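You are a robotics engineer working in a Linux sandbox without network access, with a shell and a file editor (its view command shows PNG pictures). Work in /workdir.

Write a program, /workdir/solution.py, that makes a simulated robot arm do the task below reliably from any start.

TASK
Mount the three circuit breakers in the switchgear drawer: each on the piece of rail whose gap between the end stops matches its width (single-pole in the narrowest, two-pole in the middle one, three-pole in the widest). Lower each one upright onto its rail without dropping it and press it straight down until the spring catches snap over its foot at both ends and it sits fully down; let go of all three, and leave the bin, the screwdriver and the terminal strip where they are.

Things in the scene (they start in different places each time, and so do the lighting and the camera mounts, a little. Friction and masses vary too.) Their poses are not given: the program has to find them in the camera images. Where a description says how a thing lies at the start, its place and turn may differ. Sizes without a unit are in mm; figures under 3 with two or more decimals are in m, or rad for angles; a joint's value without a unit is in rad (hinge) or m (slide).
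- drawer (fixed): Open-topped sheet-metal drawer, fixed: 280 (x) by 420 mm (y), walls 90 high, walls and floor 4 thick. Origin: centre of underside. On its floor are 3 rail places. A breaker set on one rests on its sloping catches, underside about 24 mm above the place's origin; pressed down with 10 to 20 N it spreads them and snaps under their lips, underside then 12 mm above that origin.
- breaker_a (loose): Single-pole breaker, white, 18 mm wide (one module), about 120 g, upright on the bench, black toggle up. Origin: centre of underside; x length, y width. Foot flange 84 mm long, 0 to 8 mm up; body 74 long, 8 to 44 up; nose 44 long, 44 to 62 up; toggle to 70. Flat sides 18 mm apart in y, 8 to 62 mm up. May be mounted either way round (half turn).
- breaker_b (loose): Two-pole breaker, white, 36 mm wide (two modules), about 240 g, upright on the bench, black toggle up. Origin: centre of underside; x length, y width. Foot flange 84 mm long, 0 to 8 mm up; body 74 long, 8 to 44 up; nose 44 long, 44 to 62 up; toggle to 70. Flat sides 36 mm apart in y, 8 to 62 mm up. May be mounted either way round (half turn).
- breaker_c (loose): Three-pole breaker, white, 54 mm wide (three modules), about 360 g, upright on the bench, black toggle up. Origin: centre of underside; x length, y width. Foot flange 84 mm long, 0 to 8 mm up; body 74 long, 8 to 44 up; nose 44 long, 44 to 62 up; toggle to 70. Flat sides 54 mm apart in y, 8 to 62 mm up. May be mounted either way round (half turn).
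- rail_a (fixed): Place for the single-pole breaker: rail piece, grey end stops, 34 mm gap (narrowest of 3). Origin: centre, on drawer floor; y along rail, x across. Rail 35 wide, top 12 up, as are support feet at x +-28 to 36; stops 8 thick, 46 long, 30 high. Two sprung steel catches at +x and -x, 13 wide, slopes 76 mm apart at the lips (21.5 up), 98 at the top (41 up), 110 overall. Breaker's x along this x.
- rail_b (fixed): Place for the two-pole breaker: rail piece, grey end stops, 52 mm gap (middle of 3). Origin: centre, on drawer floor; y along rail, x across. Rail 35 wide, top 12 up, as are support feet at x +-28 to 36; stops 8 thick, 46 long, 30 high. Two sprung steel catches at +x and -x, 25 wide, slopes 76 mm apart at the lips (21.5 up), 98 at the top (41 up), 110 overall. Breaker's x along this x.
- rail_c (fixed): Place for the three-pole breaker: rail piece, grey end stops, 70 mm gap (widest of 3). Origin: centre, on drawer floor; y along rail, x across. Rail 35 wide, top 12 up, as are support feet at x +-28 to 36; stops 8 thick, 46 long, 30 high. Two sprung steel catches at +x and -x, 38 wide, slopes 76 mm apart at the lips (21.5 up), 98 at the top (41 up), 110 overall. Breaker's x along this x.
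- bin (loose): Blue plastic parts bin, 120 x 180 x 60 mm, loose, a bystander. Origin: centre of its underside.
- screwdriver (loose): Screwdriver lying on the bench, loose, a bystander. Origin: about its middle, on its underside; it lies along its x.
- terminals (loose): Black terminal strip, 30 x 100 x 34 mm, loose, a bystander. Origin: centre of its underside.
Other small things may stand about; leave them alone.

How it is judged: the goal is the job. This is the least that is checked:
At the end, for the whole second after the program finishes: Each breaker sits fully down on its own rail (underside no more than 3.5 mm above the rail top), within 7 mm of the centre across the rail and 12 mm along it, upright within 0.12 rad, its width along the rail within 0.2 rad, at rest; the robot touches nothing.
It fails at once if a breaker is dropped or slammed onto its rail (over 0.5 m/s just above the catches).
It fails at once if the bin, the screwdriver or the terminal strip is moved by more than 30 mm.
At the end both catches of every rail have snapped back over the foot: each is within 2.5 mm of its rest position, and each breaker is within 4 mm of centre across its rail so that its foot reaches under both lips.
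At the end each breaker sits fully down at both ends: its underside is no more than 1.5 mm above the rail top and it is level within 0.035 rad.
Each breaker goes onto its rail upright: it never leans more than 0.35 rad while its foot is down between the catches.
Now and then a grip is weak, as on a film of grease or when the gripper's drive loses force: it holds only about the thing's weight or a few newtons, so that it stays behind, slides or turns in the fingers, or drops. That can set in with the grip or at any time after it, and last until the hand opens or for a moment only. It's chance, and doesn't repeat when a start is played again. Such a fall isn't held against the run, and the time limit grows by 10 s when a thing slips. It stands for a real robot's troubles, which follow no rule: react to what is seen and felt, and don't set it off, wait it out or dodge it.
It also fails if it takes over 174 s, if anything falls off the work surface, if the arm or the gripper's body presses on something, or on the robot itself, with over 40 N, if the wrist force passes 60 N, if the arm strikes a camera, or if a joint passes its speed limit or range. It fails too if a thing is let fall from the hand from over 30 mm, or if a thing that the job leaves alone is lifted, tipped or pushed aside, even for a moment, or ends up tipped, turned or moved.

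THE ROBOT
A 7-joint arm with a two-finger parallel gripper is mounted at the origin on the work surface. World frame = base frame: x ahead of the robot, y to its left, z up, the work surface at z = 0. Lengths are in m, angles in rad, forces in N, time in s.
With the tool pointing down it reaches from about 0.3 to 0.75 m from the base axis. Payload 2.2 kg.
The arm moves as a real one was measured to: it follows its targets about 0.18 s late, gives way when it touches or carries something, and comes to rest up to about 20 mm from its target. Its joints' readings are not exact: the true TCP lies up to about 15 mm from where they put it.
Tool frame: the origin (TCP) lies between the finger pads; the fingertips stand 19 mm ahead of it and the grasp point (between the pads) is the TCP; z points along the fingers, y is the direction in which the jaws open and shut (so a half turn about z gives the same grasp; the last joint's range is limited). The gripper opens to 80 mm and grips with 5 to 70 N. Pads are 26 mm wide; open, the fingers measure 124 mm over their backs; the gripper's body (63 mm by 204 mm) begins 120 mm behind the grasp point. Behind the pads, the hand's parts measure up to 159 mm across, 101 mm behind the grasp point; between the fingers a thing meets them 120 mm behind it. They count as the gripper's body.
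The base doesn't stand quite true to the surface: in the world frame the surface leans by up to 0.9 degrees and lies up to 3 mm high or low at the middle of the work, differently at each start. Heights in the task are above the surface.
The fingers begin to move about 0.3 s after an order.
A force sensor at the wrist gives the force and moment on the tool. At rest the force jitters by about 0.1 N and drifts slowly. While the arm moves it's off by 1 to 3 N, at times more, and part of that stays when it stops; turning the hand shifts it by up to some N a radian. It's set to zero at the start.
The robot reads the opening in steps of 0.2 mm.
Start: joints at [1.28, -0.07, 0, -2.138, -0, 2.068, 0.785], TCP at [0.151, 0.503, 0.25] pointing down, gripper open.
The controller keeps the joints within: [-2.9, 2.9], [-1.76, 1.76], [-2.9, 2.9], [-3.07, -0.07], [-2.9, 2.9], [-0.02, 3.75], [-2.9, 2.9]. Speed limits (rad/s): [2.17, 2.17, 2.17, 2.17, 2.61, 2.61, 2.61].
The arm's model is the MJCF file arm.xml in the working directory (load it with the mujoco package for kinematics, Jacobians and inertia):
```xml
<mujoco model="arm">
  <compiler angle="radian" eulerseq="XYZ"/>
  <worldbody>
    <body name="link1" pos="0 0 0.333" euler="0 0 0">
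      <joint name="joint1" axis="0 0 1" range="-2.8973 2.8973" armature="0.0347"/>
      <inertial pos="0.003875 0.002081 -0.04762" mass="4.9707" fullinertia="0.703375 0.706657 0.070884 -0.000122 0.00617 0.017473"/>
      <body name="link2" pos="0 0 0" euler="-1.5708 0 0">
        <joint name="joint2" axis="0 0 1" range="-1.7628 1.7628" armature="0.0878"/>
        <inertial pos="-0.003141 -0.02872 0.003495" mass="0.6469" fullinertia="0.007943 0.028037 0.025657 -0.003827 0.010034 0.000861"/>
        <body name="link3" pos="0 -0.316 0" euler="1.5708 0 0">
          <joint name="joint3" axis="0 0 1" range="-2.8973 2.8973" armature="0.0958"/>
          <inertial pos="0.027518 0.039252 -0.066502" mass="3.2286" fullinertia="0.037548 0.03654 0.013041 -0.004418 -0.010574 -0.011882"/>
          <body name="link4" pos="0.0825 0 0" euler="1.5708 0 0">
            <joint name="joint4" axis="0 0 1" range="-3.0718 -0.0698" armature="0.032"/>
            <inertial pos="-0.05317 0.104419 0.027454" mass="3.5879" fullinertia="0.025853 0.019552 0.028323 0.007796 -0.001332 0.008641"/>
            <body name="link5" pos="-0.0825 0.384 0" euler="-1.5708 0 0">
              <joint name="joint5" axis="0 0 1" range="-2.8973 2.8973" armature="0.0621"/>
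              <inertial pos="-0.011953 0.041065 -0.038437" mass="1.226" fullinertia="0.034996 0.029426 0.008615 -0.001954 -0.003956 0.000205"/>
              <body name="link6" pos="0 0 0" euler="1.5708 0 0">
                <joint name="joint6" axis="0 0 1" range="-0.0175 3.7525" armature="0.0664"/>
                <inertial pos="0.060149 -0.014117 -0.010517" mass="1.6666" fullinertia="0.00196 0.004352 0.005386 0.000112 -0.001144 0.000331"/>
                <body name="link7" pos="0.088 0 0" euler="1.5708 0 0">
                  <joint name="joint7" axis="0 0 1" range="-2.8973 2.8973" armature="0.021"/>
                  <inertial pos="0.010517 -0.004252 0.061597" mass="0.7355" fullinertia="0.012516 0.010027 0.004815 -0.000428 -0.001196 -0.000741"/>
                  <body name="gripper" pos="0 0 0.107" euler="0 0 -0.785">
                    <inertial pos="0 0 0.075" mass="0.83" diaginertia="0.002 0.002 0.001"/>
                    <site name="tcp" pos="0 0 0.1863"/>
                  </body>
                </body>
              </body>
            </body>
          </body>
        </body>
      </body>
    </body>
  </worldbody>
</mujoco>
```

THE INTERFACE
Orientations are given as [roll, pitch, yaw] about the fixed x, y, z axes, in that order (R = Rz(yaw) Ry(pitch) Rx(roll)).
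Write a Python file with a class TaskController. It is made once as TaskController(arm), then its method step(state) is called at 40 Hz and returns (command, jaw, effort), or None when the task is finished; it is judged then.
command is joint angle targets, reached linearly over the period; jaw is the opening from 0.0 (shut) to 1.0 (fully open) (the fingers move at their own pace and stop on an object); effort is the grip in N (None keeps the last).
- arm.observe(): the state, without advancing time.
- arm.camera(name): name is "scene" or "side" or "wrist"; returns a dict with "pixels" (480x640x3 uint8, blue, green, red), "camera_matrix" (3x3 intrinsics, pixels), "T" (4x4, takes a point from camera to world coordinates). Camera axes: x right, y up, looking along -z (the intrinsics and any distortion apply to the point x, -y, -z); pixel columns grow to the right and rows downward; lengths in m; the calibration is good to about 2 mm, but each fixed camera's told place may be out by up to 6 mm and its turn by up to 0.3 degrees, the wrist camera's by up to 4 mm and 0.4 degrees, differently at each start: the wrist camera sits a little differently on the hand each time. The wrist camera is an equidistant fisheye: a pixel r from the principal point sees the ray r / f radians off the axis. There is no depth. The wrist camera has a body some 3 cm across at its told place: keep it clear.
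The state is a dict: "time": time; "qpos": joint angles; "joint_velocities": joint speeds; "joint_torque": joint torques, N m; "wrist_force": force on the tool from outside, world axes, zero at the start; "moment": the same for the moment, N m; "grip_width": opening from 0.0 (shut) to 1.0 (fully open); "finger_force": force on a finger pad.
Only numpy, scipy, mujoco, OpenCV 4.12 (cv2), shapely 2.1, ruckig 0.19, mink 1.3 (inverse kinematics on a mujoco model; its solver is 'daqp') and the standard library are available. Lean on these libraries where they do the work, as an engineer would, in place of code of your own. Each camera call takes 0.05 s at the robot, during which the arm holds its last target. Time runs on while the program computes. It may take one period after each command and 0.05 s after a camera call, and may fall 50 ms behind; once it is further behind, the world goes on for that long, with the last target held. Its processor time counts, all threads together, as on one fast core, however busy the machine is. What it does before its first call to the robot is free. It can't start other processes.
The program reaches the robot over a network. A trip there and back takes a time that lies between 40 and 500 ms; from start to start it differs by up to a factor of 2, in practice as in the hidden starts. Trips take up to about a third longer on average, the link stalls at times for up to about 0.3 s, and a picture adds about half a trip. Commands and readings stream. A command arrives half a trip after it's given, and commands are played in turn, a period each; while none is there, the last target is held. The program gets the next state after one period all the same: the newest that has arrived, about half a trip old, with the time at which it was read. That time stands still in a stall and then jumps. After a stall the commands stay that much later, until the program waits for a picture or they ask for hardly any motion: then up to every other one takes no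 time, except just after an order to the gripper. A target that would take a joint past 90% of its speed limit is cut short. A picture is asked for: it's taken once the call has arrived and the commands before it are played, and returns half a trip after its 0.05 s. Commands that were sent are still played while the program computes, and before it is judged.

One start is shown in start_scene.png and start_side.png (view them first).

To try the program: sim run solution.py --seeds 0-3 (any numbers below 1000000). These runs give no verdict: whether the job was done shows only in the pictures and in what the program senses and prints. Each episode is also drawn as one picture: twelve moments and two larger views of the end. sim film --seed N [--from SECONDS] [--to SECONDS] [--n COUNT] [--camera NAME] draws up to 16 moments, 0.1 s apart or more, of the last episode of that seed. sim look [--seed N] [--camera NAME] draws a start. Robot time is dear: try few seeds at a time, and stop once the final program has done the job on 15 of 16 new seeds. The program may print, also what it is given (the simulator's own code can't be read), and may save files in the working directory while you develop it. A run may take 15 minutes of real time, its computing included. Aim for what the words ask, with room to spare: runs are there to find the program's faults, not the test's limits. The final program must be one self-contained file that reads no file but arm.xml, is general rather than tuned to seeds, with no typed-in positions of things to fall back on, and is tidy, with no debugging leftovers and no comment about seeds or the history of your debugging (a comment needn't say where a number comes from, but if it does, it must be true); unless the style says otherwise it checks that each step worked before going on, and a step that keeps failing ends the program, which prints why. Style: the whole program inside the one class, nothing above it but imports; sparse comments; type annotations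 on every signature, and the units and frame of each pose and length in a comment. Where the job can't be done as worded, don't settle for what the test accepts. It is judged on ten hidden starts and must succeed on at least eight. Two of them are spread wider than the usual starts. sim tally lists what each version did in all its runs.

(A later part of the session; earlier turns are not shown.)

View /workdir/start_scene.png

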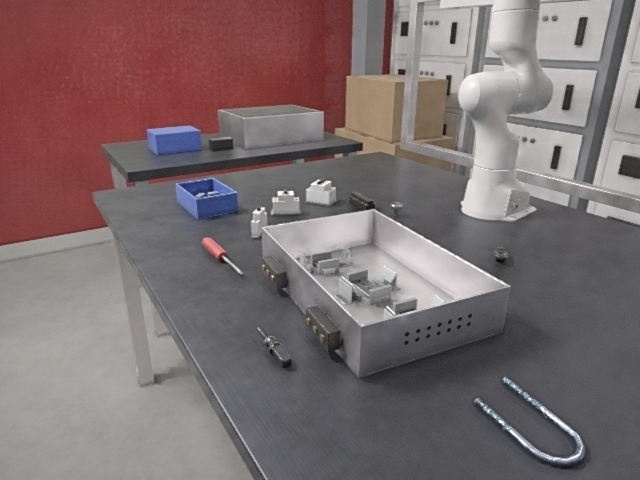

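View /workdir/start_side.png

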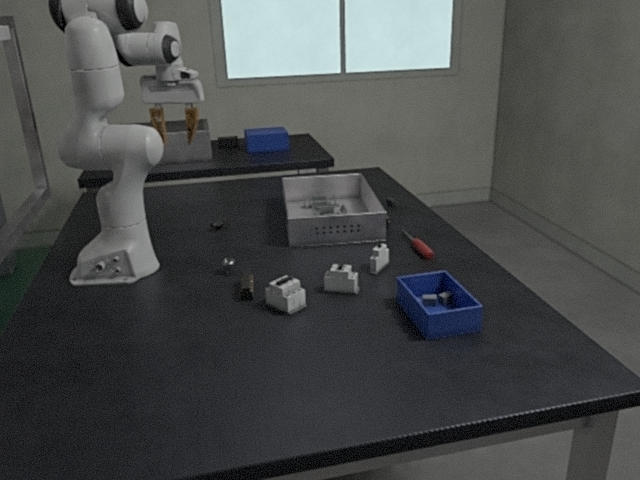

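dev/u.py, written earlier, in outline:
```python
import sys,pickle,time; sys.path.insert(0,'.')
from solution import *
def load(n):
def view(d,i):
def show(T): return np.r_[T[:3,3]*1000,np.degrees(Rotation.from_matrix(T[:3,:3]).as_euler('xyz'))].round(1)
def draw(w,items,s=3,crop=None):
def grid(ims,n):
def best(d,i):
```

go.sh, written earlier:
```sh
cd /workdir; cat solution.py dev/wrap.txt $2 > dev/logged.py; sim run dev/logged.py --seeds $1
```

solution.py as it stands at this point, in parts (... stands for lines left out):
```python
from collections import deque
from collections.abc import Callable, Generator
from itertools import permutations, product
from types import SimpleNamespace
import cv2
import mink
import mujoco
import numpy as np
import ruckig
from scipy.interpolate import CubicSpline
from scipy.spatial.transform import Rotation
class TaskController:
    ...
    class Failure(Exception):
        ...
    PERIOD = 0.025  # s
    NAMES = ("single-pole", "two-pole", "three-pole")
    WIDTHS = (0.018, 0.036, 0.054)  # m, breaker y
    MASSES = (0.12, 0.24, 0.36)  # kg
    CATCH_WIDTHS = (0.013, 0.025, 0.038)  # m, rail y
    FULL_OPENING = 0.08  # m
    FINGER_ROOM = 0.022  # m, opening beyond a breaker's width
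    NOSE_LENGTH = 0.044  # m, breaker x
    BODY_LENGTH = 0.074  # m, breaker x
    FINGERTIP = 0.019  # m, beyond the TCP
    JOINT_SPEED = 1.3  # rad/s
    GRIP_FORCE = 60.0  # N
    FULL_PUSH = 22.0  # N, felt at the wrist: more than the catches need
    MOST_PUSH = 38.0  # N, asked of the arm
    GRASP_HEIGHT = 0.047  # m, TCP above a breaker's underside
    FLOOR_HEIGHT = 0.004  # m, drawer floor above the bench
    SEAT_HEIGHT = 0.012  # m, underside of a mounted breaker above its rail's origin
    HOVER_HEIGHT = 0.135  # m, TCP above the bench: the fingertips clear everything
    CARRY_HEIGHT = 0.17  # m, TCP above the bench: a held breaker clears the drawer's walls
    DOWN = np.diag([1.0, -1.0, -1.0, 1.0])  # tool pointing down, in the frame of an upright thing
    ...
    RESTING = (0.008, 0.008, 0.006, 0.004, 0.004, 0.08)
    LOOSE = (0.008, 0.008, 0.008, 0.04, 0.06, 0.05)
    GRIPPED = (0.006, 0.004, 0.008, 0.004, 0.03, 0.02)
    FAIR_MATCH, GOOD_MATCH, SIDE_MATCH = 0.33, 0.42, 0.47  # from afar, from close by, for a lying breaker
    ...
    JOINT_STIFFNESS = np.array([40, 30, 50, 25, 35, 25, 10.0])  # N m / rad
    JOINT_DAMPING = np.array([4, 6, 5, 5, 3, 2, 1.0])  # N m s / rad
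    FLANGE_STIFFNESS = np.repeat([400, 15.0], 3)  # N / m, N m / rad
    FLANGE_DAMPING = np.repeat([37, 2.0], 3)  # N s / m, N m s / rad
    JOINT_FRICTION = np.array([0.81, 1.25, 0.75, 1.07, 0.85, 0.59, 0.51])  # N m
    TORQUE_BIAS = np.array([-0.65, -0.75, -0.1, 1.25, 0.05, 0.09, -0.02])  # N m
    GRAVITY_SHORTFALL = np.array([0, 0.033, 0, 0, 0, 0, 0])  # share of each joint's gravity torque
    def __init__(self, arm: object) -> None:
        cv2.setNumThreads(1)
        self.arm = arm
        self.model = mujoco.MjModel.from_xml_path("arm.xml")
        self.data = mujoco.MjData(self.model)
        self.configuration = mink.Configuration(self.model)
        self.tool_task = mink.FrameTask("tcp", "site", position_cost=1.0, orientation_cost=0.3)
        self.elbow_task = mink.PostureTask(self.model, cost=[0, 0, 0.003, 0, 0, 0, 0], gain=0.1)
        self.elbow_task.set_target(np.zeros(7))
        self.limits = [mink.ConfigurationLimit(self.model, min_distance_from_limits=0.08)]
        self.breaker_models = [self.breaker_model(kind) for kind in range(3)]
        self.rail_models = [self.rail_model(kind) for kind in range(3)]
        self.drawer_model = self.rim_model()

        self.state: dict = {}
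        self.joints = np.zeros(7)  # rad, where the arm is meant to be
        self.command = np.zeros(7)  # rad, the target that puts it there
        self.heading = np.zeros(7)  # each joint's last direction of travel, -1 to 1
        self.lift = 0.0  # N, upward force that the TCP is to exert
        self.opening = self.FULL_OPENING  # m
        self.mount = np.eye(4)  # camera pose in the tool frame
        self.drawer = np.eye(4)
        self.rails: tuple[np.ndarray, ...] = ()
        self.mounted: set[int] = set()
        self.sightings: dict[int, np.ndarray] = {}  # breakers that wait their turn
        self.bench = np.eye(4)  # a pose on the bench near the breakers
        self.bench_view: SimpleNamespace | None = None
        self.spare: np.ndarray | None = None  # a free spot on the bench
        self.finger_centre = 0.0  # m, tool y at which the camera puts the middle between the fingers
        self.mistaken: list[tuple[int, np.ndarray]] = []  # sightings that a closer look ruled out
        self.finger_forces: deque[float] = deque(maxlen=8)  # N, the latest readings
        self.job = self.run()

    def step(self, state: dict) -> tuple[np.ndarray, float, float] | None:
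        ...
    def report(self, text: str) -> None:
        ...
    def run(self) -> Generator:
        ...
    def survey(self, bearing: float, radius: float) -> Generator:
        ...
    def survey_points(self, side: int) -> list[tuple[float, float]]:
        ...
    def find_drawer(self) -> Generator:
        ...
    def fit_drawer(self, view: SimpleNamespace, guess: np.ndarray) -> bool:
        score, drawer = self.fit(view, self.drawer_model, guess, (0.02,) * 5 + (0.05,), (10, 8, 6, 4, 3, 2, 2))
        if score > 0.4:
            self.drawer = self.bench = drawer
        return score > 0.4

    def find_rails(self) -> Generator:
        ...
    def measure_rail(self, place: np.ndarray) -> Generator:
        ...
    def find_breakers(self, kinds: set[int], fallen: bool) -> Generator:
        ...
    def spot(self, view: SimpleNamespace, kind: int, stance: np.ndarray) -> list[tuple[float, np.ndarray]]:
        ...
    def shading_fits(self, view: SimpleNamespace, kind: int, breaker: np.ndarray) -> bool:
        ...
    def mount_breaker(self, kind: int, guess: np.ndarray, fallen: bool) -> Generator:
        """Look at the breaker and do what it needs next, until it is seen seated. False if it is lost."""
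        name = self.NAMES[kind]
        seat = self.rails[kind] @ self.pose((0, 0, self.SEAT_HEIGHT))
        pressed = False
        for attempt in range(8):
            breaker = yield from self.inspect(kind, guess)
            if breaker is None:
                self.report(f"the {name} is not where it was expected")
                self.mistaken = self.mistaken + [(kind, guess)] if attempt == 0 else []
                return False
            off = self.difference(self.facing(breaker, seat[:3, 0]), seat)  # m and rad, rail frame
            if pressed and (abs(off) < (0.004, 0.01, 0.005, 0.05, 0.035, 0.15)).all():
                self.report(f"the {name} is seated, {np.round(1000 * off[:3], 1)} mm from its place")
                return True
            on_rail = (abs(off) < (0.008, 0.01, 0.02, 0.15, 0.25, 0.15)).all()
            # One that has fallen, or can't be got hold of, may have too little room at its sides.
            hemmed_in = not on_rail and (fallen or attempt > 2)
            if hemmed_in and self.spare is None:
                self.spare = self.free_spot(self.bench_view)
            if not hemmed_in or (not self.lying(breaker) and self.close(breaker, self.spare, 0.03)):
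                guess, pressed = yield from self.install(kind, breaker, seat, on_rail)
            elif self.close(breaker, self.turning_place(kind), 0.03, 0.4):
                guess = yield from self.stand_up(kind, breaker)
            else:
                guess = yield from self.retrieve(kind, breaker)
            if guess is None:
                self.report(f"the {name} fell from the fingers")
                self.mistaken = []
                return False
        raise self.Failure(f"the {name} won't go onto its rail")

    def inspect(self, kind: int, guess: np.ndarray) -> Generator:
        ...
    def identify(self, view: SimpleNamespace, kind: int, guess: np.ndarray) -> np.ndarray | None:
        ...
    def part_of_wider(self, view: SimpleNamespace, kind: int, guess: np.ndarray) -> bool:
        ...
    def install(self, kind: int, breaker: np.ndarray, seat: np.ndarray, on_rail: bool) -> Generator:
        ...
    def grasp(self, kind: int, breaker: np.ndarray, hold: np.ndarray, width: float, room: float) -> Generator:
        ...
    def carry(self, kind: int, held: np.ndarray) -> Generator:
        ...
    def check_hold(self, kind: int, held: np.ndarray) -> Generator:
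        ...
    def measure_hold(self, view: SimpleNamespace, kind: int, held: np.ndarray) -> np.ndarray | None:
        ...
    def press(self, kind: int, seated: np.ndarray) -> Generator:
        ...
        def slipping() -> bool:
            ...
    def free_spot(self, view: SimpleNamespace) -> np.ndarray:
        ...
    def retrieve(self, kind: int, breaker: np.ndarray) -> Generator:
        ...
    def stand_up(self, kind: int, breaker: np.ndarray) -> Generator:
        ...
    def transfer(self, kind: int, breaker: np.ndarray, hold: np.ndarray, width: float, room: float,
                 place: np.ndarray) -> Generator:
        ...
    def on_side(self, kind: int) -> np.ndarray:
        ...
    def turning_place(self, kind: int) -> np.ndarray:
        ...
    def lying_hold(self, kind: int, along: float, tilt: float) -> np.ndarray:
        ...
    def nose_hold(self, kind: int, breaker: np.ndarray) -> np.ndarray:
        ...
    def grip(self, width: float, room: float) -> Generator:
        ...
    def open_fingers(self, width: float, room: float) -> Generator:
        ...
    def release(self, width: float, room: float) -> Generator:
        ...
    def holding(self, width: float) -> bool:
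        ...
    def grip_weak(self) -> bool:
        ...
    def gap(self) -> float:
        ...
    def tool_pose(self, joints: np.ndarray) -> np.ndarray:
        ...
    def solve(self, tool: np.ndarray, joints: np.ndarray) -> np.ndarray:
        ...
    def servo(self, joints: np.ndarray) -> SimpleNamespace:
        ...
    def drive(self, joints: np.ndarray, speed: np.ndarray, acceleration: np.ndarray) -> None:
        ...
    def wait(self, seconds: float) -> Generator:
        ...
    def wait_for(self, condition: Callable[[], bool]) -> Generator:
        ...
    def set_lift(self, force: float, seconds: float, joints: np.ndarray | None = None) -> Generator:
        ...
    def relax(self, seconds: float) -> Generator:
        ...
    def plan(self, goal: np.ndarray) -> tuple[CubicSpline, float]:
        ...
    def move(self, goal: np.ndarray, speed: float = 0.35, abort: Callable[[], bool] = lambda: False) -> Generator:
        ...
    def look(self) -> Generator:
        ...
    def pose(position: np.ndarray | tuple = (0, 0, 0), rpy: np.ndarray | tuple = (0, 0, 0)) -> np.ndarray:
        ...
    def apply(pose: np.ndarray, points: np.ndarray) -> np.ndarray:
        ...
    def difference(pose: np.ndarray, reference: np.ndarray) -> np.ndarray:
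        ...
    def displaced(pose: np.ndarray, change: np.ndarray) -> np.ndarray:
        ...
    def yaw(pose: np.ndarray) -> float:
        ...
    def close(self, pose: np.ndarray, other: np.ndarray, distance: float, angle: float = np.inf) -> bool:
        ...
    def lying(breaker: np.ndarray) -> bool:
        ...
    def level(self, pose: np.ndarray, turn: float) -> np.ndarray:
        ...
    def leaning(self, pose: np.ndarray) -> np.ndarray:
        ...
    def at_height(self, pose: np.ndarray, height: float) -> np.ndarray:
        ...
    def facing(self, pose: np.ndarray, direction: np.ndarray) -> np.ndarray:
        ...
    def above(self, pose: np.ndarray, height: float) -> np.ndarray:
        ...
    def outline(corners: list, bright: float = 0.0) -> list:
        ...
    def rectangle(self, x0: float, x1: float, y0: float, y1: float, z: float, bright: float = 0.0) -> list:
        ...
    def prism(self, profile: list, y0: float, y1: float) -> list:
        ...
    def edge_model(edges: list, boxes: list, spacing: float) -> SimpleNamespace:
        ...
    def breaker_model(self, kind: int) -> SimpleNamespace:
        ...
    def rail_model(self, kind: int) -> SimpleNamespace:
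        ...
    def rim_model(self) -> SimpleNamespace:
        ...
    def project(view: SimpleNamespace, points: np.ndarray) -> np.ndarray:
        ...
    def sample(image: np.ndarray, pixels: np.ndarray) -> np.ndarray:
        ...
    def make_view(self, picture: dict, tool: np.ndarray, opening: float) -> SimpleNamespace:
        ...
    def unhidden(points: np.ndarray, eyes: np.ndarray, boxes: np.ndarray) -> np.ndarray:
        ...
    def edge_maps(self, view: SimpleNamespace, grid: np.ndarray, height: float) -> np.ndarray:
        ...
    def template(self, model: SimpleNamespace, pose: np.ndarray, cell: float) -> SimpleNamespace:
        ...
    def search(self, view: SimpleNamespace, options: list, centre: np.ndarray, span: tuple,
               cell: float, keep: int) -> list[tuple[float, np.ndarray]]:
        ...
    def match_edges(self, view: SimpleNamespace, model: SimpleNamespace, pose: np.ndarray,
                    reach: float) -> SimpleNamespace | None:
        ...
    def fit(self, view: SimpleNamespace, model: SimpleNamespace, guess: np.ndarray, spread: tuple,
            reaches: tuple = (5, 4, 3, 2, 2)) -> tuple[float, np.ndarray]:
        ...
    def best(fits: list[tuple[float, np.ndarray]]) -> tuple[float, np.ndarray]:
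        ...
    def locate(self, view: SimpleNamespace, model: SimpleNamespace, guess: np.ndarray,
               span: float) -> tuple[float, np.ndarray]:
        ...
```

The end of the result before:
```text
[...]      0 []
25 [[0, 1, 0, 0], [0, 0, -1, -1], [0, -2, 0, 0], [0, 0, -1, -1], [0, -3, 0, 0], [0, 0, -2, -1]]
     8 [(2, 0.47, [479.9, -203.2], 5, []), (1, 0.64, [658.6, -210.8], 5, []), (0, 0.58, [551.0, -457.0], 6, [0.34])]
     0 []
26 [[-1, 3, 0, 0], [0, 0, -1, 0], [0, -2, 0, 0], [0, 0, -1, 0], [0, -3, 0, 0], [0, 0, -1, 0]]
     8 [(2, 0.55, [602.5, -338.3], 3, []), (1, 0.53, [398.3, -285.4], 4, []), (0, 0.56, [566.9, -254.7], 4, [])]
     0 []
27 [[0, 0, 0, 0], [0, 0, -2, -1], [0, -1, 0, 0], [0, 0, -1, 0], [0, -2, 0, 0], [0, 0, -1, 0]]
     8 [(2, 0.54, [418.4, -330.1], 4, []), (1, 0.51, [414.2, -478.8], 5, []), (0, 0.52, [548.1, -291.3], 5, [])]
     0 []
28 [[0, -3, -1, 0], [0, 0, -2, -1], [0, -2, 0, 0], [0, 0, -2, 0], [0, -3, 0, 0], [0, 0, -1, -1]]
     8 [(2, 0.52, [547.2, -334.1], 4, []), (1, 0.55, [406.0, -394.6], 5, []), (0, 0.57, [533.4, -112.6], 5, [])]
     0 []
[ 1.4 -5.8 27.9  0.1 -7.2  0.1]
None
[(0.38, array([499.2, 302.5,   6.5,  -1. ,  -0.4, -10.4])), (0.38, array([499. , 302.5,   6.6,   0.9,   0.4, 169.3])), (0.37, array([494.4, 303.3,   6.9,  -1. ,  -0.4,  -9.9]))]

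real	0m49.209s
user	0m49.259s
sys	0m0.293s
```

```bash
cd /workdir && cat > dev/weak.txt <<'EOF'

_B3 = TaskController
class TaskController(_B3):
    _done=(); _weak=None
    def press(s,kind,seated):
        if kind not in s._done:
            s._done+=(kind,); s._weak=[10,30,45][kind]; s.report(f'weak press {kind}')
        return (yield from super().press(kind,seated))
    def step(s,st):
        r=super().step(st)
        if r is not None and s._weak is not None:
            s._weak-=1
            if s.opening>0: s._weak=None
            elif s._weak<0: r=(r[0],r[1],5.0)
        return r
EOF
bash dev/go.sh 30 dev/weak.txt
```

```text
seed 30: ran (107.54 s, 3.67 s of it while the program computed)
  peaks (forces smoothed over 0.04 s; joint_speed as a share of its limit): {'wrist_N': 28.68, 'joint_speed': 0.45}
  printed:
      17.9 s  [7] rails matched [0.45 0.47 0.46]
      34.1 s  [13] weak press 0
      34.8 s  [13] the grip on the single-pole gave way under the push
      48.3 s  [17] the single-pole is seated, [-0.6 -2.6 -0.8] mm from its place
      61.4 s  [22] weak press 1
      62.6 s  [22] the grip on the two-pole gave way under the push
      75.9 s  [26] the two-pole is seated, [ 1.3 -2.4 -0.5] mm from its place
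      91.0 s  [31] weak press 2
      92.6 s  [31] the grip on the three-pole gave way under the push
     105.9 s  [35] the three-pole is seated, [ 0.7 -5.3  1.3] mm from its place
     105.9 s  [35] all three breakers are mounted
    saved 29
seed 30 drawn, picture: /workdir/pics/film_28_30.png
1 run
```

View /workdir/pics/film_28_30.png

```bash
cd /workdir && cat > dev/tmp2.py <<'EOF'
import sys; sys.path.insert(0,'dev')
from u import *
d=load(29)
for i in (14,17,23,26,32,35):
    m,T=best(d,i)[0]; k=[j for j in range(3) if any(f[0]==i and f[1]=='ABC'[j] for f in d['fits'])][0]
    print(i,k,show(np.linalg.inv(d['rails'][k])@T))
trace(d,90.5,94,4)
trace(d,99,104,4)
grid([cv2.resize(draw(view(d,i),best(d,i),2,(170,100,470,400)),None,fx=.8,fy=.8) for i in (14,23,32,17,26,35)],3)
EOF
python dev/tmp2.py
```

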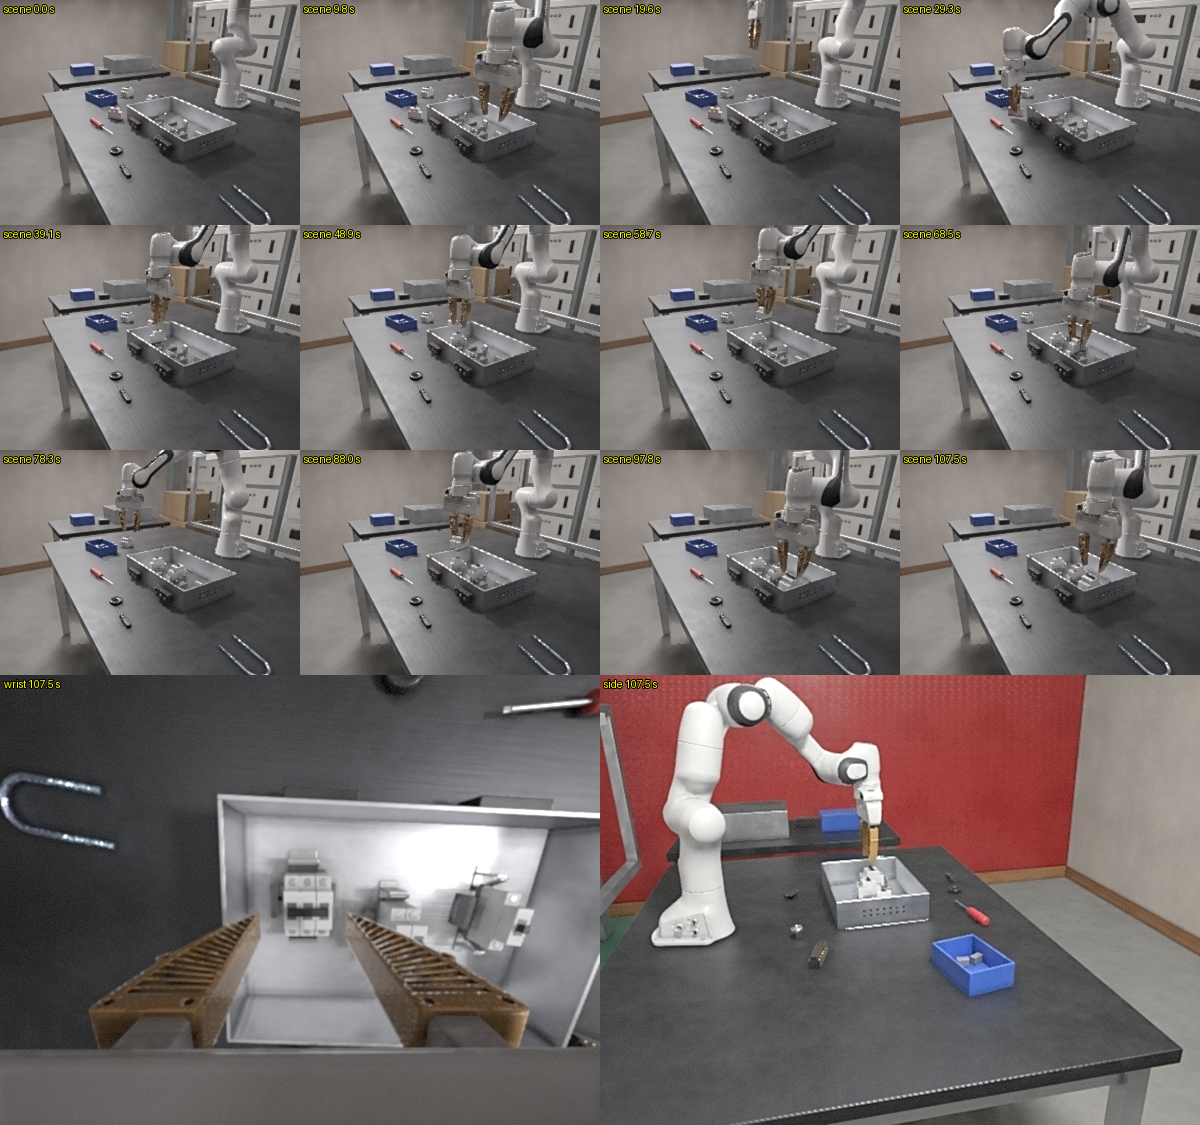

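```text
14 0 [ 1.   0.1 25.1  1.1 -0.3 -0.6]
17 0 [-0.6 -2.6 11.2  0.3  0.2  0.1]
23 1 [ 1.2 -1.3 22.5  0.2 -0.6 -0.1]
26 1 [ 1.3 -2.4 11.5  0.4  0.2 -0.2]
32 2 [ 0.4 -3.  13.5 -0.4 -0.2 -0. ]
35 2 [ 0.7 -5.3 13.3  0.2 -0.2 -0.2]
90.56 [529.3 256.9 120.4 178.9  -3.2   3.8] ref [529.3 257.5 117.1] [ 1.   0.5 -4.4] [ 0.08  0.21 -0.03] 3.5 50.8 60.0
90.66 [529.3 256.9 120.4 178.9  -3.2   3.8] ref [529.5 257.4 110.5] [ 1.2  0.5 -4.2] [ 0.09  0.2  -0.05] 3.5 50.8 60.0
90.75 [529.3 256.9 120.4 178.9  -3.2   3.8] ref [529.8 257.4 104.7] [ 1.1  0.4 -4.3] [ 0.08  0.22 -0.03] 3.5 50.8 60.0
90.86 [529.4 256.9 119.3 178.9  -3.3   3.8] ref [529.9 257.4 102.2] [ 1.1 -0.1 -3.4] [ 0.09  0.21 -0.03] 3.5 50.8 60.0
90.96 [529.7 257.  114.8 178.9  -3.7   3.9] ref [529.9 257.4 102. ] [ 1.5  0.1 -3.5] [ 0.09  0.23 -0.04] 3.5 50.8 60.0
91.06 [530.  256.9 108.4 178.9  -4.2   4. ] ref [529.9 257.4 101.5] [ 0.1  0.3 -4.7] [ 0.08  0.27 -0.04] 3.5 50.8 60.0
91.16 [530.2 256.8 102.8 178.9  -4.5   4.1] ref [530.  257.4  98.6] [ 0.7  0.  -6. ] [ 0.08  0.29 -0.04] 3.5 50.8 60.0
91.26 [530.1 256.8 100.6 178.9  -4.7   4.1] ref [530.1 257.3  94.6] [ 1.   0.4 -4.7] [ 0.09  0.31 -0.05] 3.5 50.8 60.0
91.36 [530.1 256.8 100.3 178.9  -4.7   4.1] ref [530.2 257.3  90.6] [ 1.2  0.2 -4.3] [ 0.07  0.3  -0.05] 3.5 50.8 60.0
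91.46 [530.2 256.8  99.7 178.9  -4.7   4.1] ref [530.3 257.2  86.6] [ 1.3  0.2 -3.6] [ 0.08  0.29 -0.04] 3.5 50.8 60.0
91.56 [530.3 256.8  96.8 178.9  -4.7   4.1] ref [530.5 257.1  82.6] [ 1.   0.1 -4.4] [ 0.07  0.27 -0.04] 3.5 50.8 60.0
91.65 [530.4 256.7  93.2 178.9  -4.7   4.1] ref [530.6 257.1  78.6] [ 1.   0.4 -5.2] [ 0.09  0.28 -0.03] 3.5 50.8 60.0
91.76 [530.5 256.7  88.8 178.9  -4.7   4.1] ref [530.7 257.   74.6] [ 1.5  0.3 -4.4] [ 0.08  0.29 -0.04] 3.5 50.8 60.0
91.86 [530.7 256.6  84.7 178.9  -4.7   4.1] ref [530.9 257.   70.7] [ 1.1  0.8 -5. ] [ 0.06  0.29 -0.03] 3.5 50.8 60.0
91.96 [530.8 256.7  81.1 178.9  -4.7   4.1] ref [530.9 256.9  68.3] [ 0.2  0.2 -0.6] [-0.02  0.37 -0.05] 3.5 50.8 60.0
92.06 [531.5 256.9  80.3 178.9  -4.8   4.1] ref [530.9 256.9  68. ] [-0.6 -0.   0.1] [-0.05  0.61 -0.05] 3.5 50.8 60.0
92.15 [531.6 257.   79.8 178.9  -4.9   4.1] ref [530.9 256.9  68. ] [-0.7 -0.1  1.1] [-0.05  0.62 -0.05] 2.3 50.8 60.0
92.26 [531.8 257.2  78.6 179.   -5.    4.1] ref [530.9 256.9  68. ] [-1.3  0.5  1.8] [-0.01  0.69 -0.05] 1.1 50.8 60.0
92.36 [531.9 257.3  78.2 179.   -5.1   4.1] ref [530.9 256.9  68. ] [-1.  -0.   2.3] [-0.07  0.71 -0.06] -0.1 50.8 60.0
92.46 [531.8 257.2  78.1 179.   -5.1   4.1] ref [530.9 256.9  68. ] [-1.1  0.1  2.5] [-0.01  0.7  -0.04] -1.3 53.4 5.0
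92.56 [531.7 257.1  77.9 179.   -5.1   4.1] ref [530.9 256.9  68. ] [-0.7  0.4  2.8] [ 0.07  0.67 -0.03] -2.5 53.4 5.0
92.66 [531.5 257.1  77.1 179.   -5.1   4.1] ref [531.1 257.   70.4] [-0.5  0.2  3.5] [ 0.07  0.59 -0.04] -1.9 53.4 5.0
92.76 [531.3 257.   76.  179.   -5.    4.1] ref [531.3 257.   72.9] [-0.2  0.5  3.8] [ 0.12  0.52 -0.05] -1.2 53.4 5.0
92.85 [530.7 256.8  73.6 179.   -4.9   4.1] ref [531.5 257.1  75.3] [ 1.6  0.5 -1.6] [ 0.22  0.24 -0.05] -0.6 53.4 5.0
92.96 [529.6 255.9  66.6 178.9  -4.7   4.1] ref [531.7 257.1  77.7] [-1.1 -0.1  8. ] [-0.27  0.74 -0.07] 0.0 53.4 5.0
93.06 [529.8 255.9  66.5 178.9  -4.7   4.1] ref [531.7 257.1  77.7] [-0.2 -0.   2.4] [-0.01  0.49 -0.05] 0.0 53.4 5.0
93.16 [529.8 256.   66.5 178.9  -4.7   4.1] ref [531.7 257.1  77.7] [-0.   0.2  2. ] [ 0.04  0.46 -0.04] 0.0 53.4 5.0
93.26 [529.8 256.   66.6 178.9  -4.7   4.1] ref [531.7 257.1  77.7] [0.2 0.5 0.3] [ 0.09  0.42 -0.04] 0.0 53.4 5.0
93.36 [529.8 256.   66.7 178.9  -4.7   4.1] ref [531.7 257.1  77.7] [ 0.5  0.7 -1.7] [ 0.14  0.37 -0.04] 0.0 53.4 5.0
93.46 [529.9 256.   66.7 178.9  -4.7   4.1] ref [531.7 257.1  77.7] [ 0.5  0.5 -1.7] [ 0.12  0.38 -0.04] 0.0 51.0 60.0
93.56 [529.9 256.   66.7 178.9  -4.7   4.1] ref [531.7 257.1  77.7] [ 0.6  0.5 -1.7] [ 0.11  0.37 -0.04] 0.0 51.0 60.0
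93.66 [529.9 256.   66.7 178.9  -4.7   4.1] ref [531.7 257.1  77.7] [ 0.6  0.4 -1.7] [ 0.11  0.37 -0.03] 0.0 51.0 60.0
93.76 [530.  256.   66.8 178.9  -4.7   4.1] ref [531.7 257.1  77.7] [ 1.2 -0.2 -0.5] [ 0.07  0.22 -0.03] 0.0 55.8 0.0
93.86 [530.6 256.1  68.1 178.9  -4.9   4.1] ref [531.7 257.1  77.9] [ 1.2  0.4 -0.2] [ 0.05  0.2  -0.05] 0.0 59.5 0.0
93.96 [531.2 256.3  69.5 179.   -5.    4.1] ref [531.6 257.2  80.4] [ 0.8  0.5 -0.2] [ 0.07  0.2  -0.05] 0.0 59.9 0.0
99.07 [534.  253.3  65.5 179.   -1.8   4.2] ref [534.  253.4  65.5] [ 0.8  0.7 -0.3] [ 0.08  0.1  -0.04] 0.0 75.9 0.0
99.17 [534.2 253.   65.5 179.   -1.8   4.2] ref [534.  253.4  65.5] [1.  0.8 0.3] [ 0.06  0.1  -0.03] 0.0 75.9 0.0
99.27 [534.3 252.8  65.5 179.   -1.8   4.1] ref [534.  253.4  65.5] [1.1 0.4 0.1] [ 0.07  0.1  -0.04] 0.0 75.9 0.0
99.37 [534.3 252.7  65.5 179.   -1.8   4.1] ref [534.  253.4  65.5] [ 1.   0.6 -0. ] [ 0.08  0.11 -0.04] 0.0 73.2 0.0
99.47 [534.4 252.7  65.5 179.   -1.8   4.1] ref [534.  253.4  65.5] [1.1 0.5 0.1] [ 0.09  0.09 -0.04] 0.0 64.5 0.0
99.57 [534.5 252.8  65.5 179.   -1.9   4.1] ref [534.  253.4  65.5] [0.9 1.9 0.1] [ 0.28  0.11 -0.03] 0.0 54.6 0.4
99.67 [534.6 252.7  65.5 179.   -1.9   4.1] ref [534.  253.4  65.5] [0.5 0.6 0.8] [ 0.14  0.25 -0.04] 0.0 51.0 60.0
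99.77 [534.6 252.7  65.5 179.   -1.9   4.1] ref [534.  253.4  65.5] [0.5 0.7 0.9] [ 0.15  0.27 -0.04] 0.0 51.0 60.0
99.87 [534.6 252.7  65.5 179.   -1.9   4.1] ref [534.  253.4  65.5] [0.6 0.7 0.9] [ 0.16  0.27 -0.03] 0.0 51.0 60.0
99.96 [534.6 252.7  65.5 179.   -1.9   4.1] ref [534.  253.4  65.4] [0.6 0.7 0.8] [ 0.15  0.27 -0.04] 0.0 51.0 60.0
100.07 [534.6 252.7  65.5 179.   -1.9   4.1] ref [534.5 254.   65.3] [0.6 0.8 0.8] [ 0.14  0.27 -0.03] 0.0 51.0 60.0
100.16 [534.6 252.7  65.5 179.   -1.9   4.1] ref [535.3 255.   65. ] [0.5 0.5 0.8] [ 0.14  0.26 -0.03] 0.0 51.0 60.0
100.27 [534.6 252.7  65.5 179.   -1.9   4.1] ref [535.3 255.   64.9] [0.4 0.8 0.7] [ 0.16  0.27 -0.04] -0.3 51.0 60.0
100.37 [534.6 252.7  65.5 179.   -1.9   4.1] ref [535.3 255.   64.9] [0.7 0.7 0.9] [ 0.15  0.25 -0.03] -1.5 51.0 60.0
100.47 [534.6 252.8  65.5 178.9  -1.8   4.1] ref [535.3 255.   64.9] [ 0.9 -0.4  0.1] [-0.21  0.18 -0.05] -2.7 51.0 60.0
100.57 [534.8 252.8  65.6 178.9  -1.4   4.1] ref [535.3 255.   64.9] [ 0.7 -0.6  0.2] [-0.15  0.17 -0.06] -3.9 51.0 60.0
100.67 [534.9 252.8  65.6 178.9  -1.3   4.1] ref [535.3 255.   64.9] [ 0.2 -0.5  0.8] [-0.23  0.26 -0.06] -5.1 51.0 60.0
100.77 [534.8 252.8  65.5 178.9  -1.3   4.1] ref [535.3 255.   64.9] [ 0.1 -0.8  2. ] [-0.24  0.25 -0.07] -6.3 51.0 60.0
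100.86 [534.7 252.8  65.4 178.9  -1.2   4.1] ref [535.3 255.   64.9] [-0.2 -0.9  2.9] [-0.25  0.25 -0.07] -7.5 51.0 60.0
100.97 [534.6 252.7  65.3 178.9  -1.2   4.1] ref [535.3 255.   64.9] [-0.3 -0.9  4.4] [-0.22  0.25 -0.05] -8.7 51.0 60.0
101.07 [534.6 252.7  65.3 178.9  -1.2   4.1] ref [535.3 255.   64.9] [-0.2 -1.   5.5] [-0.21  0.24 -0.05] -9.9 51.0 60.0
101.17 [534.6 252.7  65.2 178.9  -1.2   4.1] ref [535.3 255.   64.9] [-0.1 -1.   6.5] [-0.21  0.24 -0.04] -11.1 51.0 60.0
101.27 [534.5 252.7  65.2 178.9  -1.2   4.1] ref [535.3 255.   64.9] [-0.2 -1.1  7.8] [-0.22  0.25 -0.04] -12.3 51.0 60.0
101.37 [534.5 252.6  65.1 178.9  -1.2   4.1] ref [535.3 255.   64.9] [-0.3 -1.1  9. ] [-0.22  0.25 -0.04] -13.5 51.0 60.0
101.47 [534.5 252.6  65.1 178.9  -1.2   4.1] ref [535.3 255.   64.9] [-0.2 -1.1 10.3] [-0.22  0.25 -0.04] -14.7 51.0 60.0
101.57 [534.4 252.6  65.  178.9  -1.2   4.1] ref [535.3 255.   64.9] [-0.2 -1.  11.2] [-0.22  0.24 -0.05] -15.9 51.0 60.0
101.67 [534.4 252.6  65.  178.9  -1.2   4.1] ref [535.3 255.   64.9] [-0.4 -1.  12.5] [-0.24  0.23 -0.04] -17.1 51.0 60.0
101.77 [534.4 252.6  65.  178.9  -1.2   4.1] ref [535.3 255.   64.9] [-0.2 -1.1 13.5] [-0.23  0.23 -0.04] -18.3 51.0 60.0
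101.87 [534.3 252.6  64.9 178.9  -1.2   4.1] ref [535.3 255.   64.9] [-0.2 -1.1 14.9] [-0.24  0.23 -0.04] -19.5 51.0 60.0
101.97 [534.3 252.6  64.9 178.9  -1.2   4.1] ref [535.3 255.   64.9] [-0.3 -1.  16.1] [-0.25  0.23 -0.04] -20.7 51.0 60.0
102.07 [534.3 252.5  64.8 178.9  -1.1   4.1] ref [535.3 255.   64.9] [-0.4 -1.  17.1] [-0.24  0.23 -0.03] -21.9 51.0 60.0
102.17 [534.2 252.5  64.8 178.9  -1.1   4.1] ref [535.3 255.   64.9] [-0.2 -1.1 18.4] [-0.25  0.21 -0.04] -23.1 51.0 60.0
102.26 [534.2 252.5  64.7 178.9  -1.1   4.1] ref [535.3 255.   64.9] [-0.1 -1.2 19.6] [-0.26  0.21 -0.04] -24.3 51.0 60.0
102.37 [534.2 252.5  64.7 178.9  -1.1   4.1] ref [535.3 255.   64.9] [-0.1 -1.1 20.8] [-0.27  0.21 -0.03] -25.5 51.0 60.0
102.47 [534.1 252.5  64.6 178.9  -1.1   4.1] ref [535.3 255.   64.9] [-0.2 -1.1 21.9] [-0.27  0.2  -0.02] -26.7 51.0 60.0
102.57 [534.1 252.4  64.6 178.9  -1.1   4.1] ref [535.3 255.   64.9] [-0.2 -1.2 23.3] [-0.28  0.2  -0.02] -27.9 51.0 60.0
102.67 [534.1 252.4  64.6 178.9  -1.1   4.1] ref [535.1 254.6  64.9] [-0.2 -1.1 24.6] [-0.27  0.21 -0.02] -22.9 51.0 60.0
102.77 [534.  252.4  64.5 178.9  -1.1   4.1] ref [534.8 253.9  64.8] [-0.2 -1.1 25.5] [-0.27  0.21 -0.03] -15.9 51.0 60.0
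102.87 [534.  252.4  64.5 178.9  -1.1   4.1] ref [534.5 253.2  64.7] [-0.2 -1.1 26.7] [-0.29  0.2  -0.03] -8.8 51.0 60.0
102.97 [534.  252.4  64.4 178.9  -1.1   4.1] ref [534.2 252.6  64.6] [-0.1 -0.9 27.9] [-0.28  0.19 -0.04] -1.8 51.0 60.0
103.07 [534.1 252.5  64.6 178.9  -1.1   4.1] ref [534.1 252.4  64.6] [-0.4 -1.1 22.6] [-0.24  0.23 -0.02] 0.0 51.0 60.0
103.17 [534.3 252.5  64.9 178.9  -1.1   4.1] ref [534.1 252.4  64.6] [-0.5 -0.7 15.8] [-0.14  0.26 -0.03] 0.0 51.0 60.0
103.27 [534.5 252.6  65.1 178.9  -1.1   4. ] ref [534.1 252.4  64.6] [-0.4 -0.5  8.8] [-0.09  0.23 -0.03] 0.0 51.0 60.0
103.37 [534.8 252.7  65.5 178.9  -1.1   4. ] ref [534.1 252.4  64.6] [ 0.2 -0.6  2.8] [-0.14  0.17 -0.05] 0.0 51.0 60.0
103.47 [535.  252.7  65.7 178.9  -1.1   4. ] ref [534.1 252.4  64.6] [ 0.3 -0.1  0.5] [ 0.    0.12 -0.05] 0.0 51.0 60.0
103.56 [535.  252.7  65.7 178.9  -1.1   4. ] ref [534.1 252.4  64.6] [0.4 0.  0.8] [ 0.02  0.11 -0.04] 0.0 51.0 60.0
103.67 [535.  252.7  65.7 178.9  -1.1   4. ] ref [534.1 252.4  64.6] [0.4 0.1 0.5] [ 0.02  0.1  -0.05] 0.0 51.0 60.0
103.77 [534.8 252.7  65.5 178.9  -1.    4.1] ref [534.1 252.4  64.6] [ 1.   0.2 -0.2] [ 0.04  0.14 -0.05] 0.0 54.0 0.0
103.87 [534.7 252.8  65.2 178.9  -1.    4.1] ref [534.1 252.4  64.6] [1.  0.3 0.1] [ 0.09  0.07 -0.04] 0.0 62.7 0.0
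103.97 [534.9 252.8  65.1 178.9  -1.    4.1] ref [534.1 252.4  64.8] [ 1.3  0.4 -0.1] [ 0.07  0.05 -0.04] 0.0 72.4 0.0
Traceback (most recent call last):
  File "/workdir/dev/tmp2.py", line 9, in <module>
    grid([cv2.resize(draw(view(d,i),best(d,i),2,(170,100,470,400)),None,fx=.8,fy=.8) for i in (14,23,32,17,26,35)],3)
          ~~~~~~~~~~^^^^^^^^^^^^^^^^^^^^^^^^^^^^^^^^^^^^^^^^^^^^^^^^^^^^^^^^^^^^^^^^
cv2.error: OpenCV(4.12.0) /io/opencv/modules/imgproc/src/resize.cpp:4208: error: (-215:Assertion failed) !ssize.empty() in function 'resize'
```

```bash
cd /workdir && cat > dev/tmp2.py <<'EOF'
import sys; sys.path.insert(0,'dev')
from u import *
d=load(29);V=d['views']
ims=[]
for i in (28,29,30,31):
    F=[f for f in d['fits'] if f[0]==i]
    print(i,len(F),show(V[i]['tool']))
    for f in sorted(F,key=lambda f:-f[3])[:20]: print('   ',round(f[3],3),show(np.linalg.inv(V[i]['tool'])@f[4]))
    ims.append(draw(view(d,i),best(d,i),2.5,(190,150,450,400)))
grid(ims,2)
EOF
python dev/tmp2.py
```

View /workdir/m.png

```text
28 3 [ 459.3 -455.7  123.8  178.4   -1.4   28.9]
    0.593 [  0.5   0.6 116.8 180.   -1.9  -0.1]
    0.593 [   0.5    0.6  116.9 -180.    -1.9   -0.1]
    0.519 [  1.9   0.7 116.3 180.   -0.5  -0.3]
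29 3 [ 463.1 -458.    54.6  178.4   -1.2   29. ]
    0.616 [   1.5   -1.9   48.  -179.9   -1.5   -0.3]
    0.616 [   1.5   -1.9   48.  -179.9   -1.5   -0.3]
    0.545 [  2.   -1.8  49.  180.   -0.6  -0.5]
30 25 [ 462.7 -457.6   73.   178.4   -1.2   29. ]
    0.6 [   1.1   -0.7   48.3 -179.9   -1.6   -0.3]
    0.599 [   1.1   -0.7   48.3 -179.9   -1.6   -0.3]
    0.389 [   3.7   -0.7   50.4 -179.9    1.7   -0.4]
    0.361 [  -4.9   -1.1   52.9 -179.8   -7.9   -0.5]
    0.339 [   4.8   -0.4   53.6 -180.     3.6   -0.5]
    0.326 [   5.    -1.    55.5 -180.     4.4   -0.4]
    0.325 [  -7.4   -4.3   69.3 -179.9   -8.3   -0.4]
    0.303 [ -11.    -1.3   55.5 -179.8  -15.7   -0.6]
    0.301 [ 11.7  -0.9  58.4 180.   11.8  -0.5]
    0.29 [ -13.2   -3.1   55.1 -179.8  -19.3   -0.4]
    0.287 [ -11.    -1.8   55.7 -179.7  -15.6   -0.7]
    0.287 [ 12.1  -0.6  48.  180.   10.6  -0.3]
    0.285 [  -0.4   -1.8   62.9 -179.9   -1.3   -0.5]
    0.284 [  -5.9   -2.1   53.9 -179.9   -9.3   -0.4]
    0.27 [ 10.9  -4.3  80.4 180.   14.3  -0.3]
    0.262 [ -17.8   -3.6   73.4 -179.7  -22.6   -0.6]
    0.248 [   1.8   -3.    73.4 -179.9   -1.    -0.2]
    0.246 [ -10.1   -3.3   68.5 -179.8  -17.9   -0.4]
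    0.246 [ 12.6  -0.7  46.6 179.9  11.3  -0.9]
    0.243 [  -9.4   -3.7   81.7 -179.9   -8.7   -0.3]
31 25 [529.3 256.9 120.4 178.9  -3.2   3.8]
    0.531 [  -0.5   -0.5   51.9 -179.9   -3.    -0.1]
    0.531 [  -0.5   -0.5   52.  -179.9   -3.    -0.1]
    0.445 [  -0.4   -0.7   53.2 -179.9   -2.7   -0.1]
    0.395 [  -3.7   -0.6   51.4 -179.9   -6.1   -0.1]
    0.336 [  -6.4   -0.6   48.4 -179.9  -11.2    0. ]
    0.325 [  -7.2   -1.5   55.7 -179.9  -10.8   -0.1]
    0.323 [  13.1   -1.3   64.4 -180.    13.9   -0. ]
    0.304 [   5.6   -1.1   60.3 -180.     5.2   -0.1]
    0.301 [   5.5   -1.2   60.3 -180.     5.2   -0. ]
    0.295 [ 13.4  -0.6  54.9 180.   13.2  -0.4]
    0.284 [  -9.2   -0.7   44.1 -179.9  -16.    -0.1]
    0.271 [  16.4   -0.8   63.9 -180.    17.    -0.2]
    0.268 [   6.7   -0.7   52.7 -179.9    5.4   -0.2]
    0.256 [ -11.7   -0.9   54.1 -179.8  -17.6   -0.3]
    0.256 [ 15.4  -2.8  76.  180.   15.3  -0.4]
    0.231 [   6.2   -1.8   65.7 -179.9    7.    -0.1]
    0.226 [ -13.5   -2.8   74.  -180.   -15.8    0.2]
    0.225 [ -14.2   -1.3   54.1 -179.8  -21.7   -0.3]
    0.22 [ -18.7   -2.7   77.6 -179.8  -23.6   -0.4]
    0.213 [  -9.6   -2.9   74.4 -180.   -10.6    0.1]
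Traceback (most recent call last):
  File "/workdir/dev/tmp2.py", line 10, in <module>
    grid(ims,2)
    ~~~~^^^^^^^
  File "/workdir/dev/u.py", line 25, in grid
    cv2.imwrite('m.png',np.vstack([np.hstack(ims[i:i+n]) for i in range(0,len(ims),n)]))
    ~~~~~~~~~~~^^^^^^^^^^^^^^^^^^^^^^^^^^^^^^^^^^^^^^^^^^^^^^^^^^^^^^^^^^^^^^^^^^^^^^^^^
cv2.error: OpenCV(4.12.0) /io/opencv/modules/imgcodecs/src/loadsave.cpp:1146: error: (-215:Assertion failed) !_img.empty() in function 'imwrite'
```

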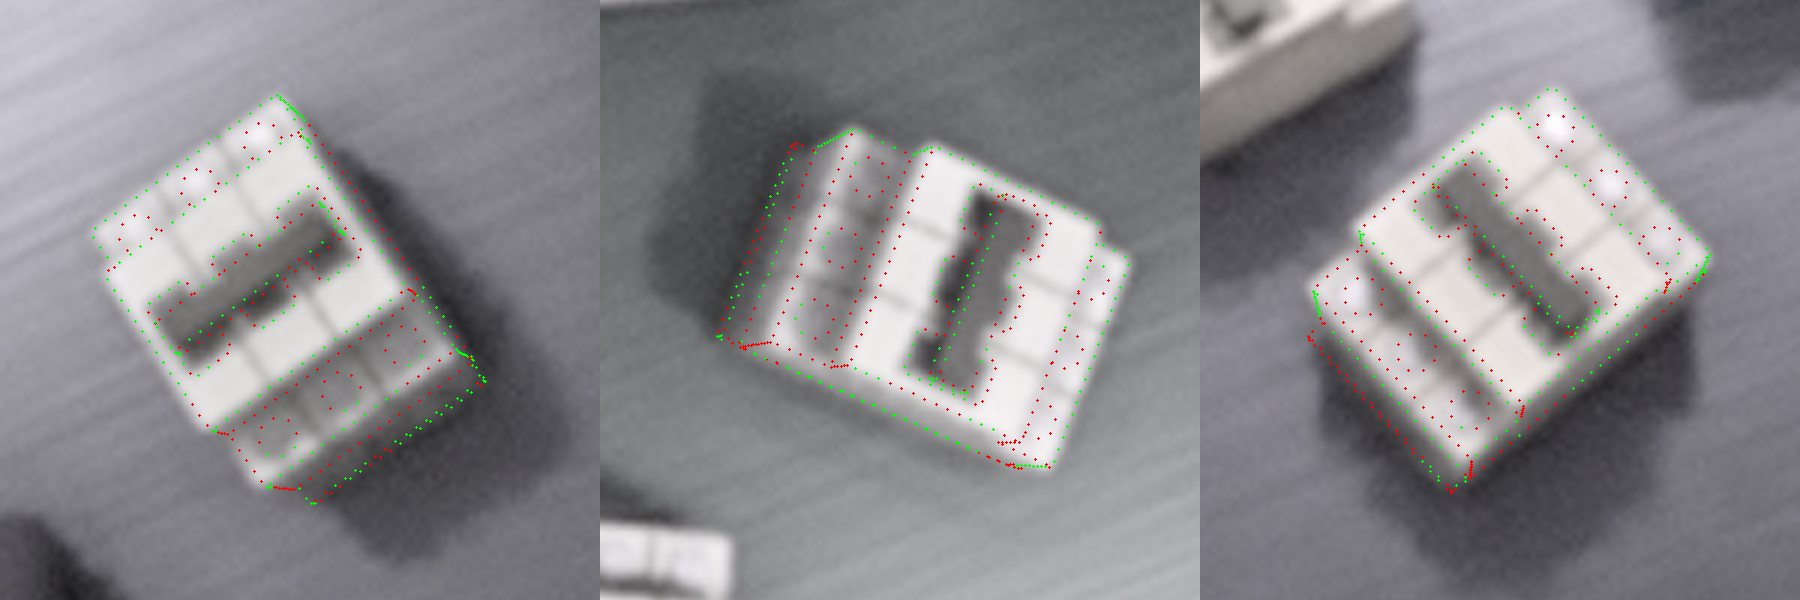

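```bash
cd /workdir && python - <<'EOF'
s=open('solution.py').read()
def rep(a,b):
    global s
    assert s.count(a)==1,(s.count(a),a)
    s=s.replace(a,b)
rep('''        self.mount = np.eye(4)  # camera pose in the tool frame
        self.drawer = np.eye(4)
        self.rails: tuple[np.ndarray, ...] = ()
''','''        self.mount = np.eye(4)  # camera pose, tool frame, m
        self.drawer = np.eye(4)  # pose, world frame, m
        self.rails: tuple[np.ndarray, ...] = ()  # poses by kind, world frame, m
''')
rep("= {}  # breakers that wait their turn","= {}  # poses of the breakers that wait their turn, world frame, m")
rep("np.eye(4)  # a pose on the bench near the breakers","np.eye(4)  # a pose on the bench near the breakers, world frame, m")
rep("= None  # a free spot on the bench","= None  # pose of a free spot on the bench, world frame, m")
rep("= []  # sightings that a closer look ruled out","= []  # (kind, world pose) that a closer look ruled out")
rep('''        if score > 0.4:
            self.drawer = self.bench = drawer
        return score > 0.4
''','''        found = score > 0.4
        if found:
            self.drawer = self.bench = drawer
        return found
''')
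rep('''                self.mistaken = self.mistaken + [(kind, guess)] if attempt == 0 else []
''','''                if attempt == 0:
                    self.mistaken.append((kind, guess))
                else:
                    self.mistaken.clear()
''')
rep('''                self.mistaken = []
''','''                self.mistaken.clear()
''')
open('solution.py','w').write(s)
import ast
t=ast.parse(s)
for n in ast.walk(t):
    if isinstance(n,ast.FunctionDef):
        if n.returns is None or any(a.annotation is None and a.arg!='self' for a in n.args.args): print('unannotated',n.name)
        if s.count(n.name)<2 and n.name not in('__init__','step'): print('unused',n.name)
EOF
awk 'length>120{print FILENAME": "FNR}' solution.py; sim run solution.py --seeds 200-207
```

```text
seed 200: ran (91.08 s, 3.12 s of it while the program computed)
  peaks (forces smoothed over 0.04 s; joint_speed as a share of its limit): {'wrist_N': 26.95, 'joint_speed': 0.5}
  printed:
      17.6 s  rails matched [0.49 0.51 0.53]
      39.4 s  the two-pole is seated, [-0.5 -1.3 -1.8] mm from its place
      59.3 s  the three-pole is seated, [ 1.  -1.8  1.2] mm from its place
      89.5 s  the single-pole is seated, [ 0.3 -3.2 -0.7] mm from its place
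      89.5 s  all three breakers are mounted
seed 201: ran (92.05 s, 3.1 s of it while the program computed)
  peaks (forces smoothed over 0.04 s; joint_speed as a share of its limit): {'wrist_N': 27.29, 'joint_speed': 0.49}
  printed:
      19.0 s  rails matched [0.49 0.47 0.47]
      43.1 s  the single-pole is seated, [0.2 0.2 1.3] mm from its place
      50.5 s  the grip is weak: gripping again
      67.0 s  the two-pole is seated, [ 0.9 -2.   1.4] mm from its place
      90.4 s  the three-pole is seated, [ 0.4 -1.8  0.4] mm from its place
      90.4 s  all three breakers are mounted
seed 202: ran (82.58 s, 3.08 s of it while the program computed)
  peaks (forces smoothed over 0.04 s; joint_speed as a share of its limit): {'wrist_N': 25.39, 'joint_speed': 0.33}
  printed:
      17.4 s  rails matched [0.49 0.49 0.44]
      39.8 s  the three-pole is seated, [ 1.1 -2.   1.6] mm from its place
      59.9 s  the two-pole is seated, [-0.7 -1.4 -1.3] mm from its place
      81.0 s  the single-pole is seated, [0.4 0.5 0.1] mm from its place
      81.0 s  all three breakers are mounted
seed 203: ran (79.38 s, 3.34 s of it while the program computed)
  peaks (forces smoothed over 0.04 s; joint_speed as a share of its limit): {'wrist_N': 24.92, 'joint_speed': 0.49}
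  printed:
      16.7 s  rails matched [0.42 0.52 0.49]
      38.6 s  the single-pole is seated, [1.4 0.4 0.6] mm from its place
      57.7 s  the two-pole is seated, [-0.  -2.6 -1.1] mm from its place
      77.8 s  the three-pole is seated, [-0.  -0.6 -0.4] mm from its place
      77.8 s  all three breakers are mounted
seed 204: ran (84.03 s, 2.92 s of it while the program computed)
  peaks (forces smoothed over 0.04 s; joint_speed as a share of its limit): {'wrist_N': 25.97, 'joint_speed': 0.43}
  printed:
      17.8 s  rails matched [0.5  0.55 0.55]
      40.1 s  the single-pole is seated, [-0.7 -1.2 -1.5] mm from its place
      60.6 s  the two-pole is seated, [ 0.1 -2.  -0.9] mm from its place
      82.5 s  the three-pole is seated, [-0.1 -1.1 -0.5] mm from its place
      82.5 s  all three breakers are mounted
seed 205: ran (80.6 s, 2.9 s of it while the program computed)
  peaks (forces smoothed over 0.04 s; joint_speed as a share of its limit): {'wrist_N': 26.1, 'joint_speed': 0.4}
  printed:
      16.8 s  rails matched [0.52 0.53 0.54]
      38.1 s  the single-pole is seated, [ 0.  -1.6 -2.6] mm from its place
      58.0 s  the three-pole is seated, [ 1.  -1.3 -1. ] mm from its place
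      79.1 s  the two-pole is seated, [ 0.6 -1.3 -0.4] mm from its place
      79.1 s  all three breakers are mounted
seed 206: ran (80.37 s, 3.12 s of it while the program computed)
  peaks (forces smoothed over 0.04 s; joint_speed as a share of its limit): {'wrist_N': 23.67, 'joint_speed': 0.39}
  printed:
      16.8 s  rails matched [0.48 0.48 0.48]
      39.0 s  the three-pole is seated, [ 1.1 -3.6  0.2] mm from its place
      58.7 s  the two-pole is seated, [ 0.1 -2.3 -1.8] mm from its place
      78.8 s  the single-pole is seated, [ 0.1 -0.4 -0.8] mm from its place
      78.8 s  all three breakers are mounted
seed 207: ran (89.99 s, 2.84 s of it while the program computed)
  peaks (forces smoothed over 0.04 s; joint_speed as a share of its limit): {'wrist_N': 27.82, 'joint_speed': 0.45}
  printed:
      18.8 s  rails matched [0.49 0.48 0.49]
      43.0 s  the three-pole is seated, [ 0.  -1.6 -0.7] mm from its place
      64.2 s  the two-pole is seated, [ 0.6 -2.2  0.1] mm from its place
      72.0 s  the grip is weak: gripping again
      88.4 s  the single-pole is seated, [-0.7 -0.3 -0.7] mm from its place
      88.4 s  all three breakers are mounted
seed 200 drawn, picture: /workdir/pics/film_36_200.png
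seed 201 drawn, picture: /workdir/pics/film_36_201.png
seed 202 drawn, picture: /workdir/pics/film_36_202.png
seed 203 drawn, picture: /workdir/pics/film_36_203.png
seed 204 drawn, picture: /workdir/pics/film_36_204.png
seed 205 drawn, picture: /workdir/pics/film_36_205.png
seed 206 drawn, picture: /workdir/pics/film_36_206.png
seed 207 drawn, picture: /workdir/pics/film_36_207.png
8 run
```

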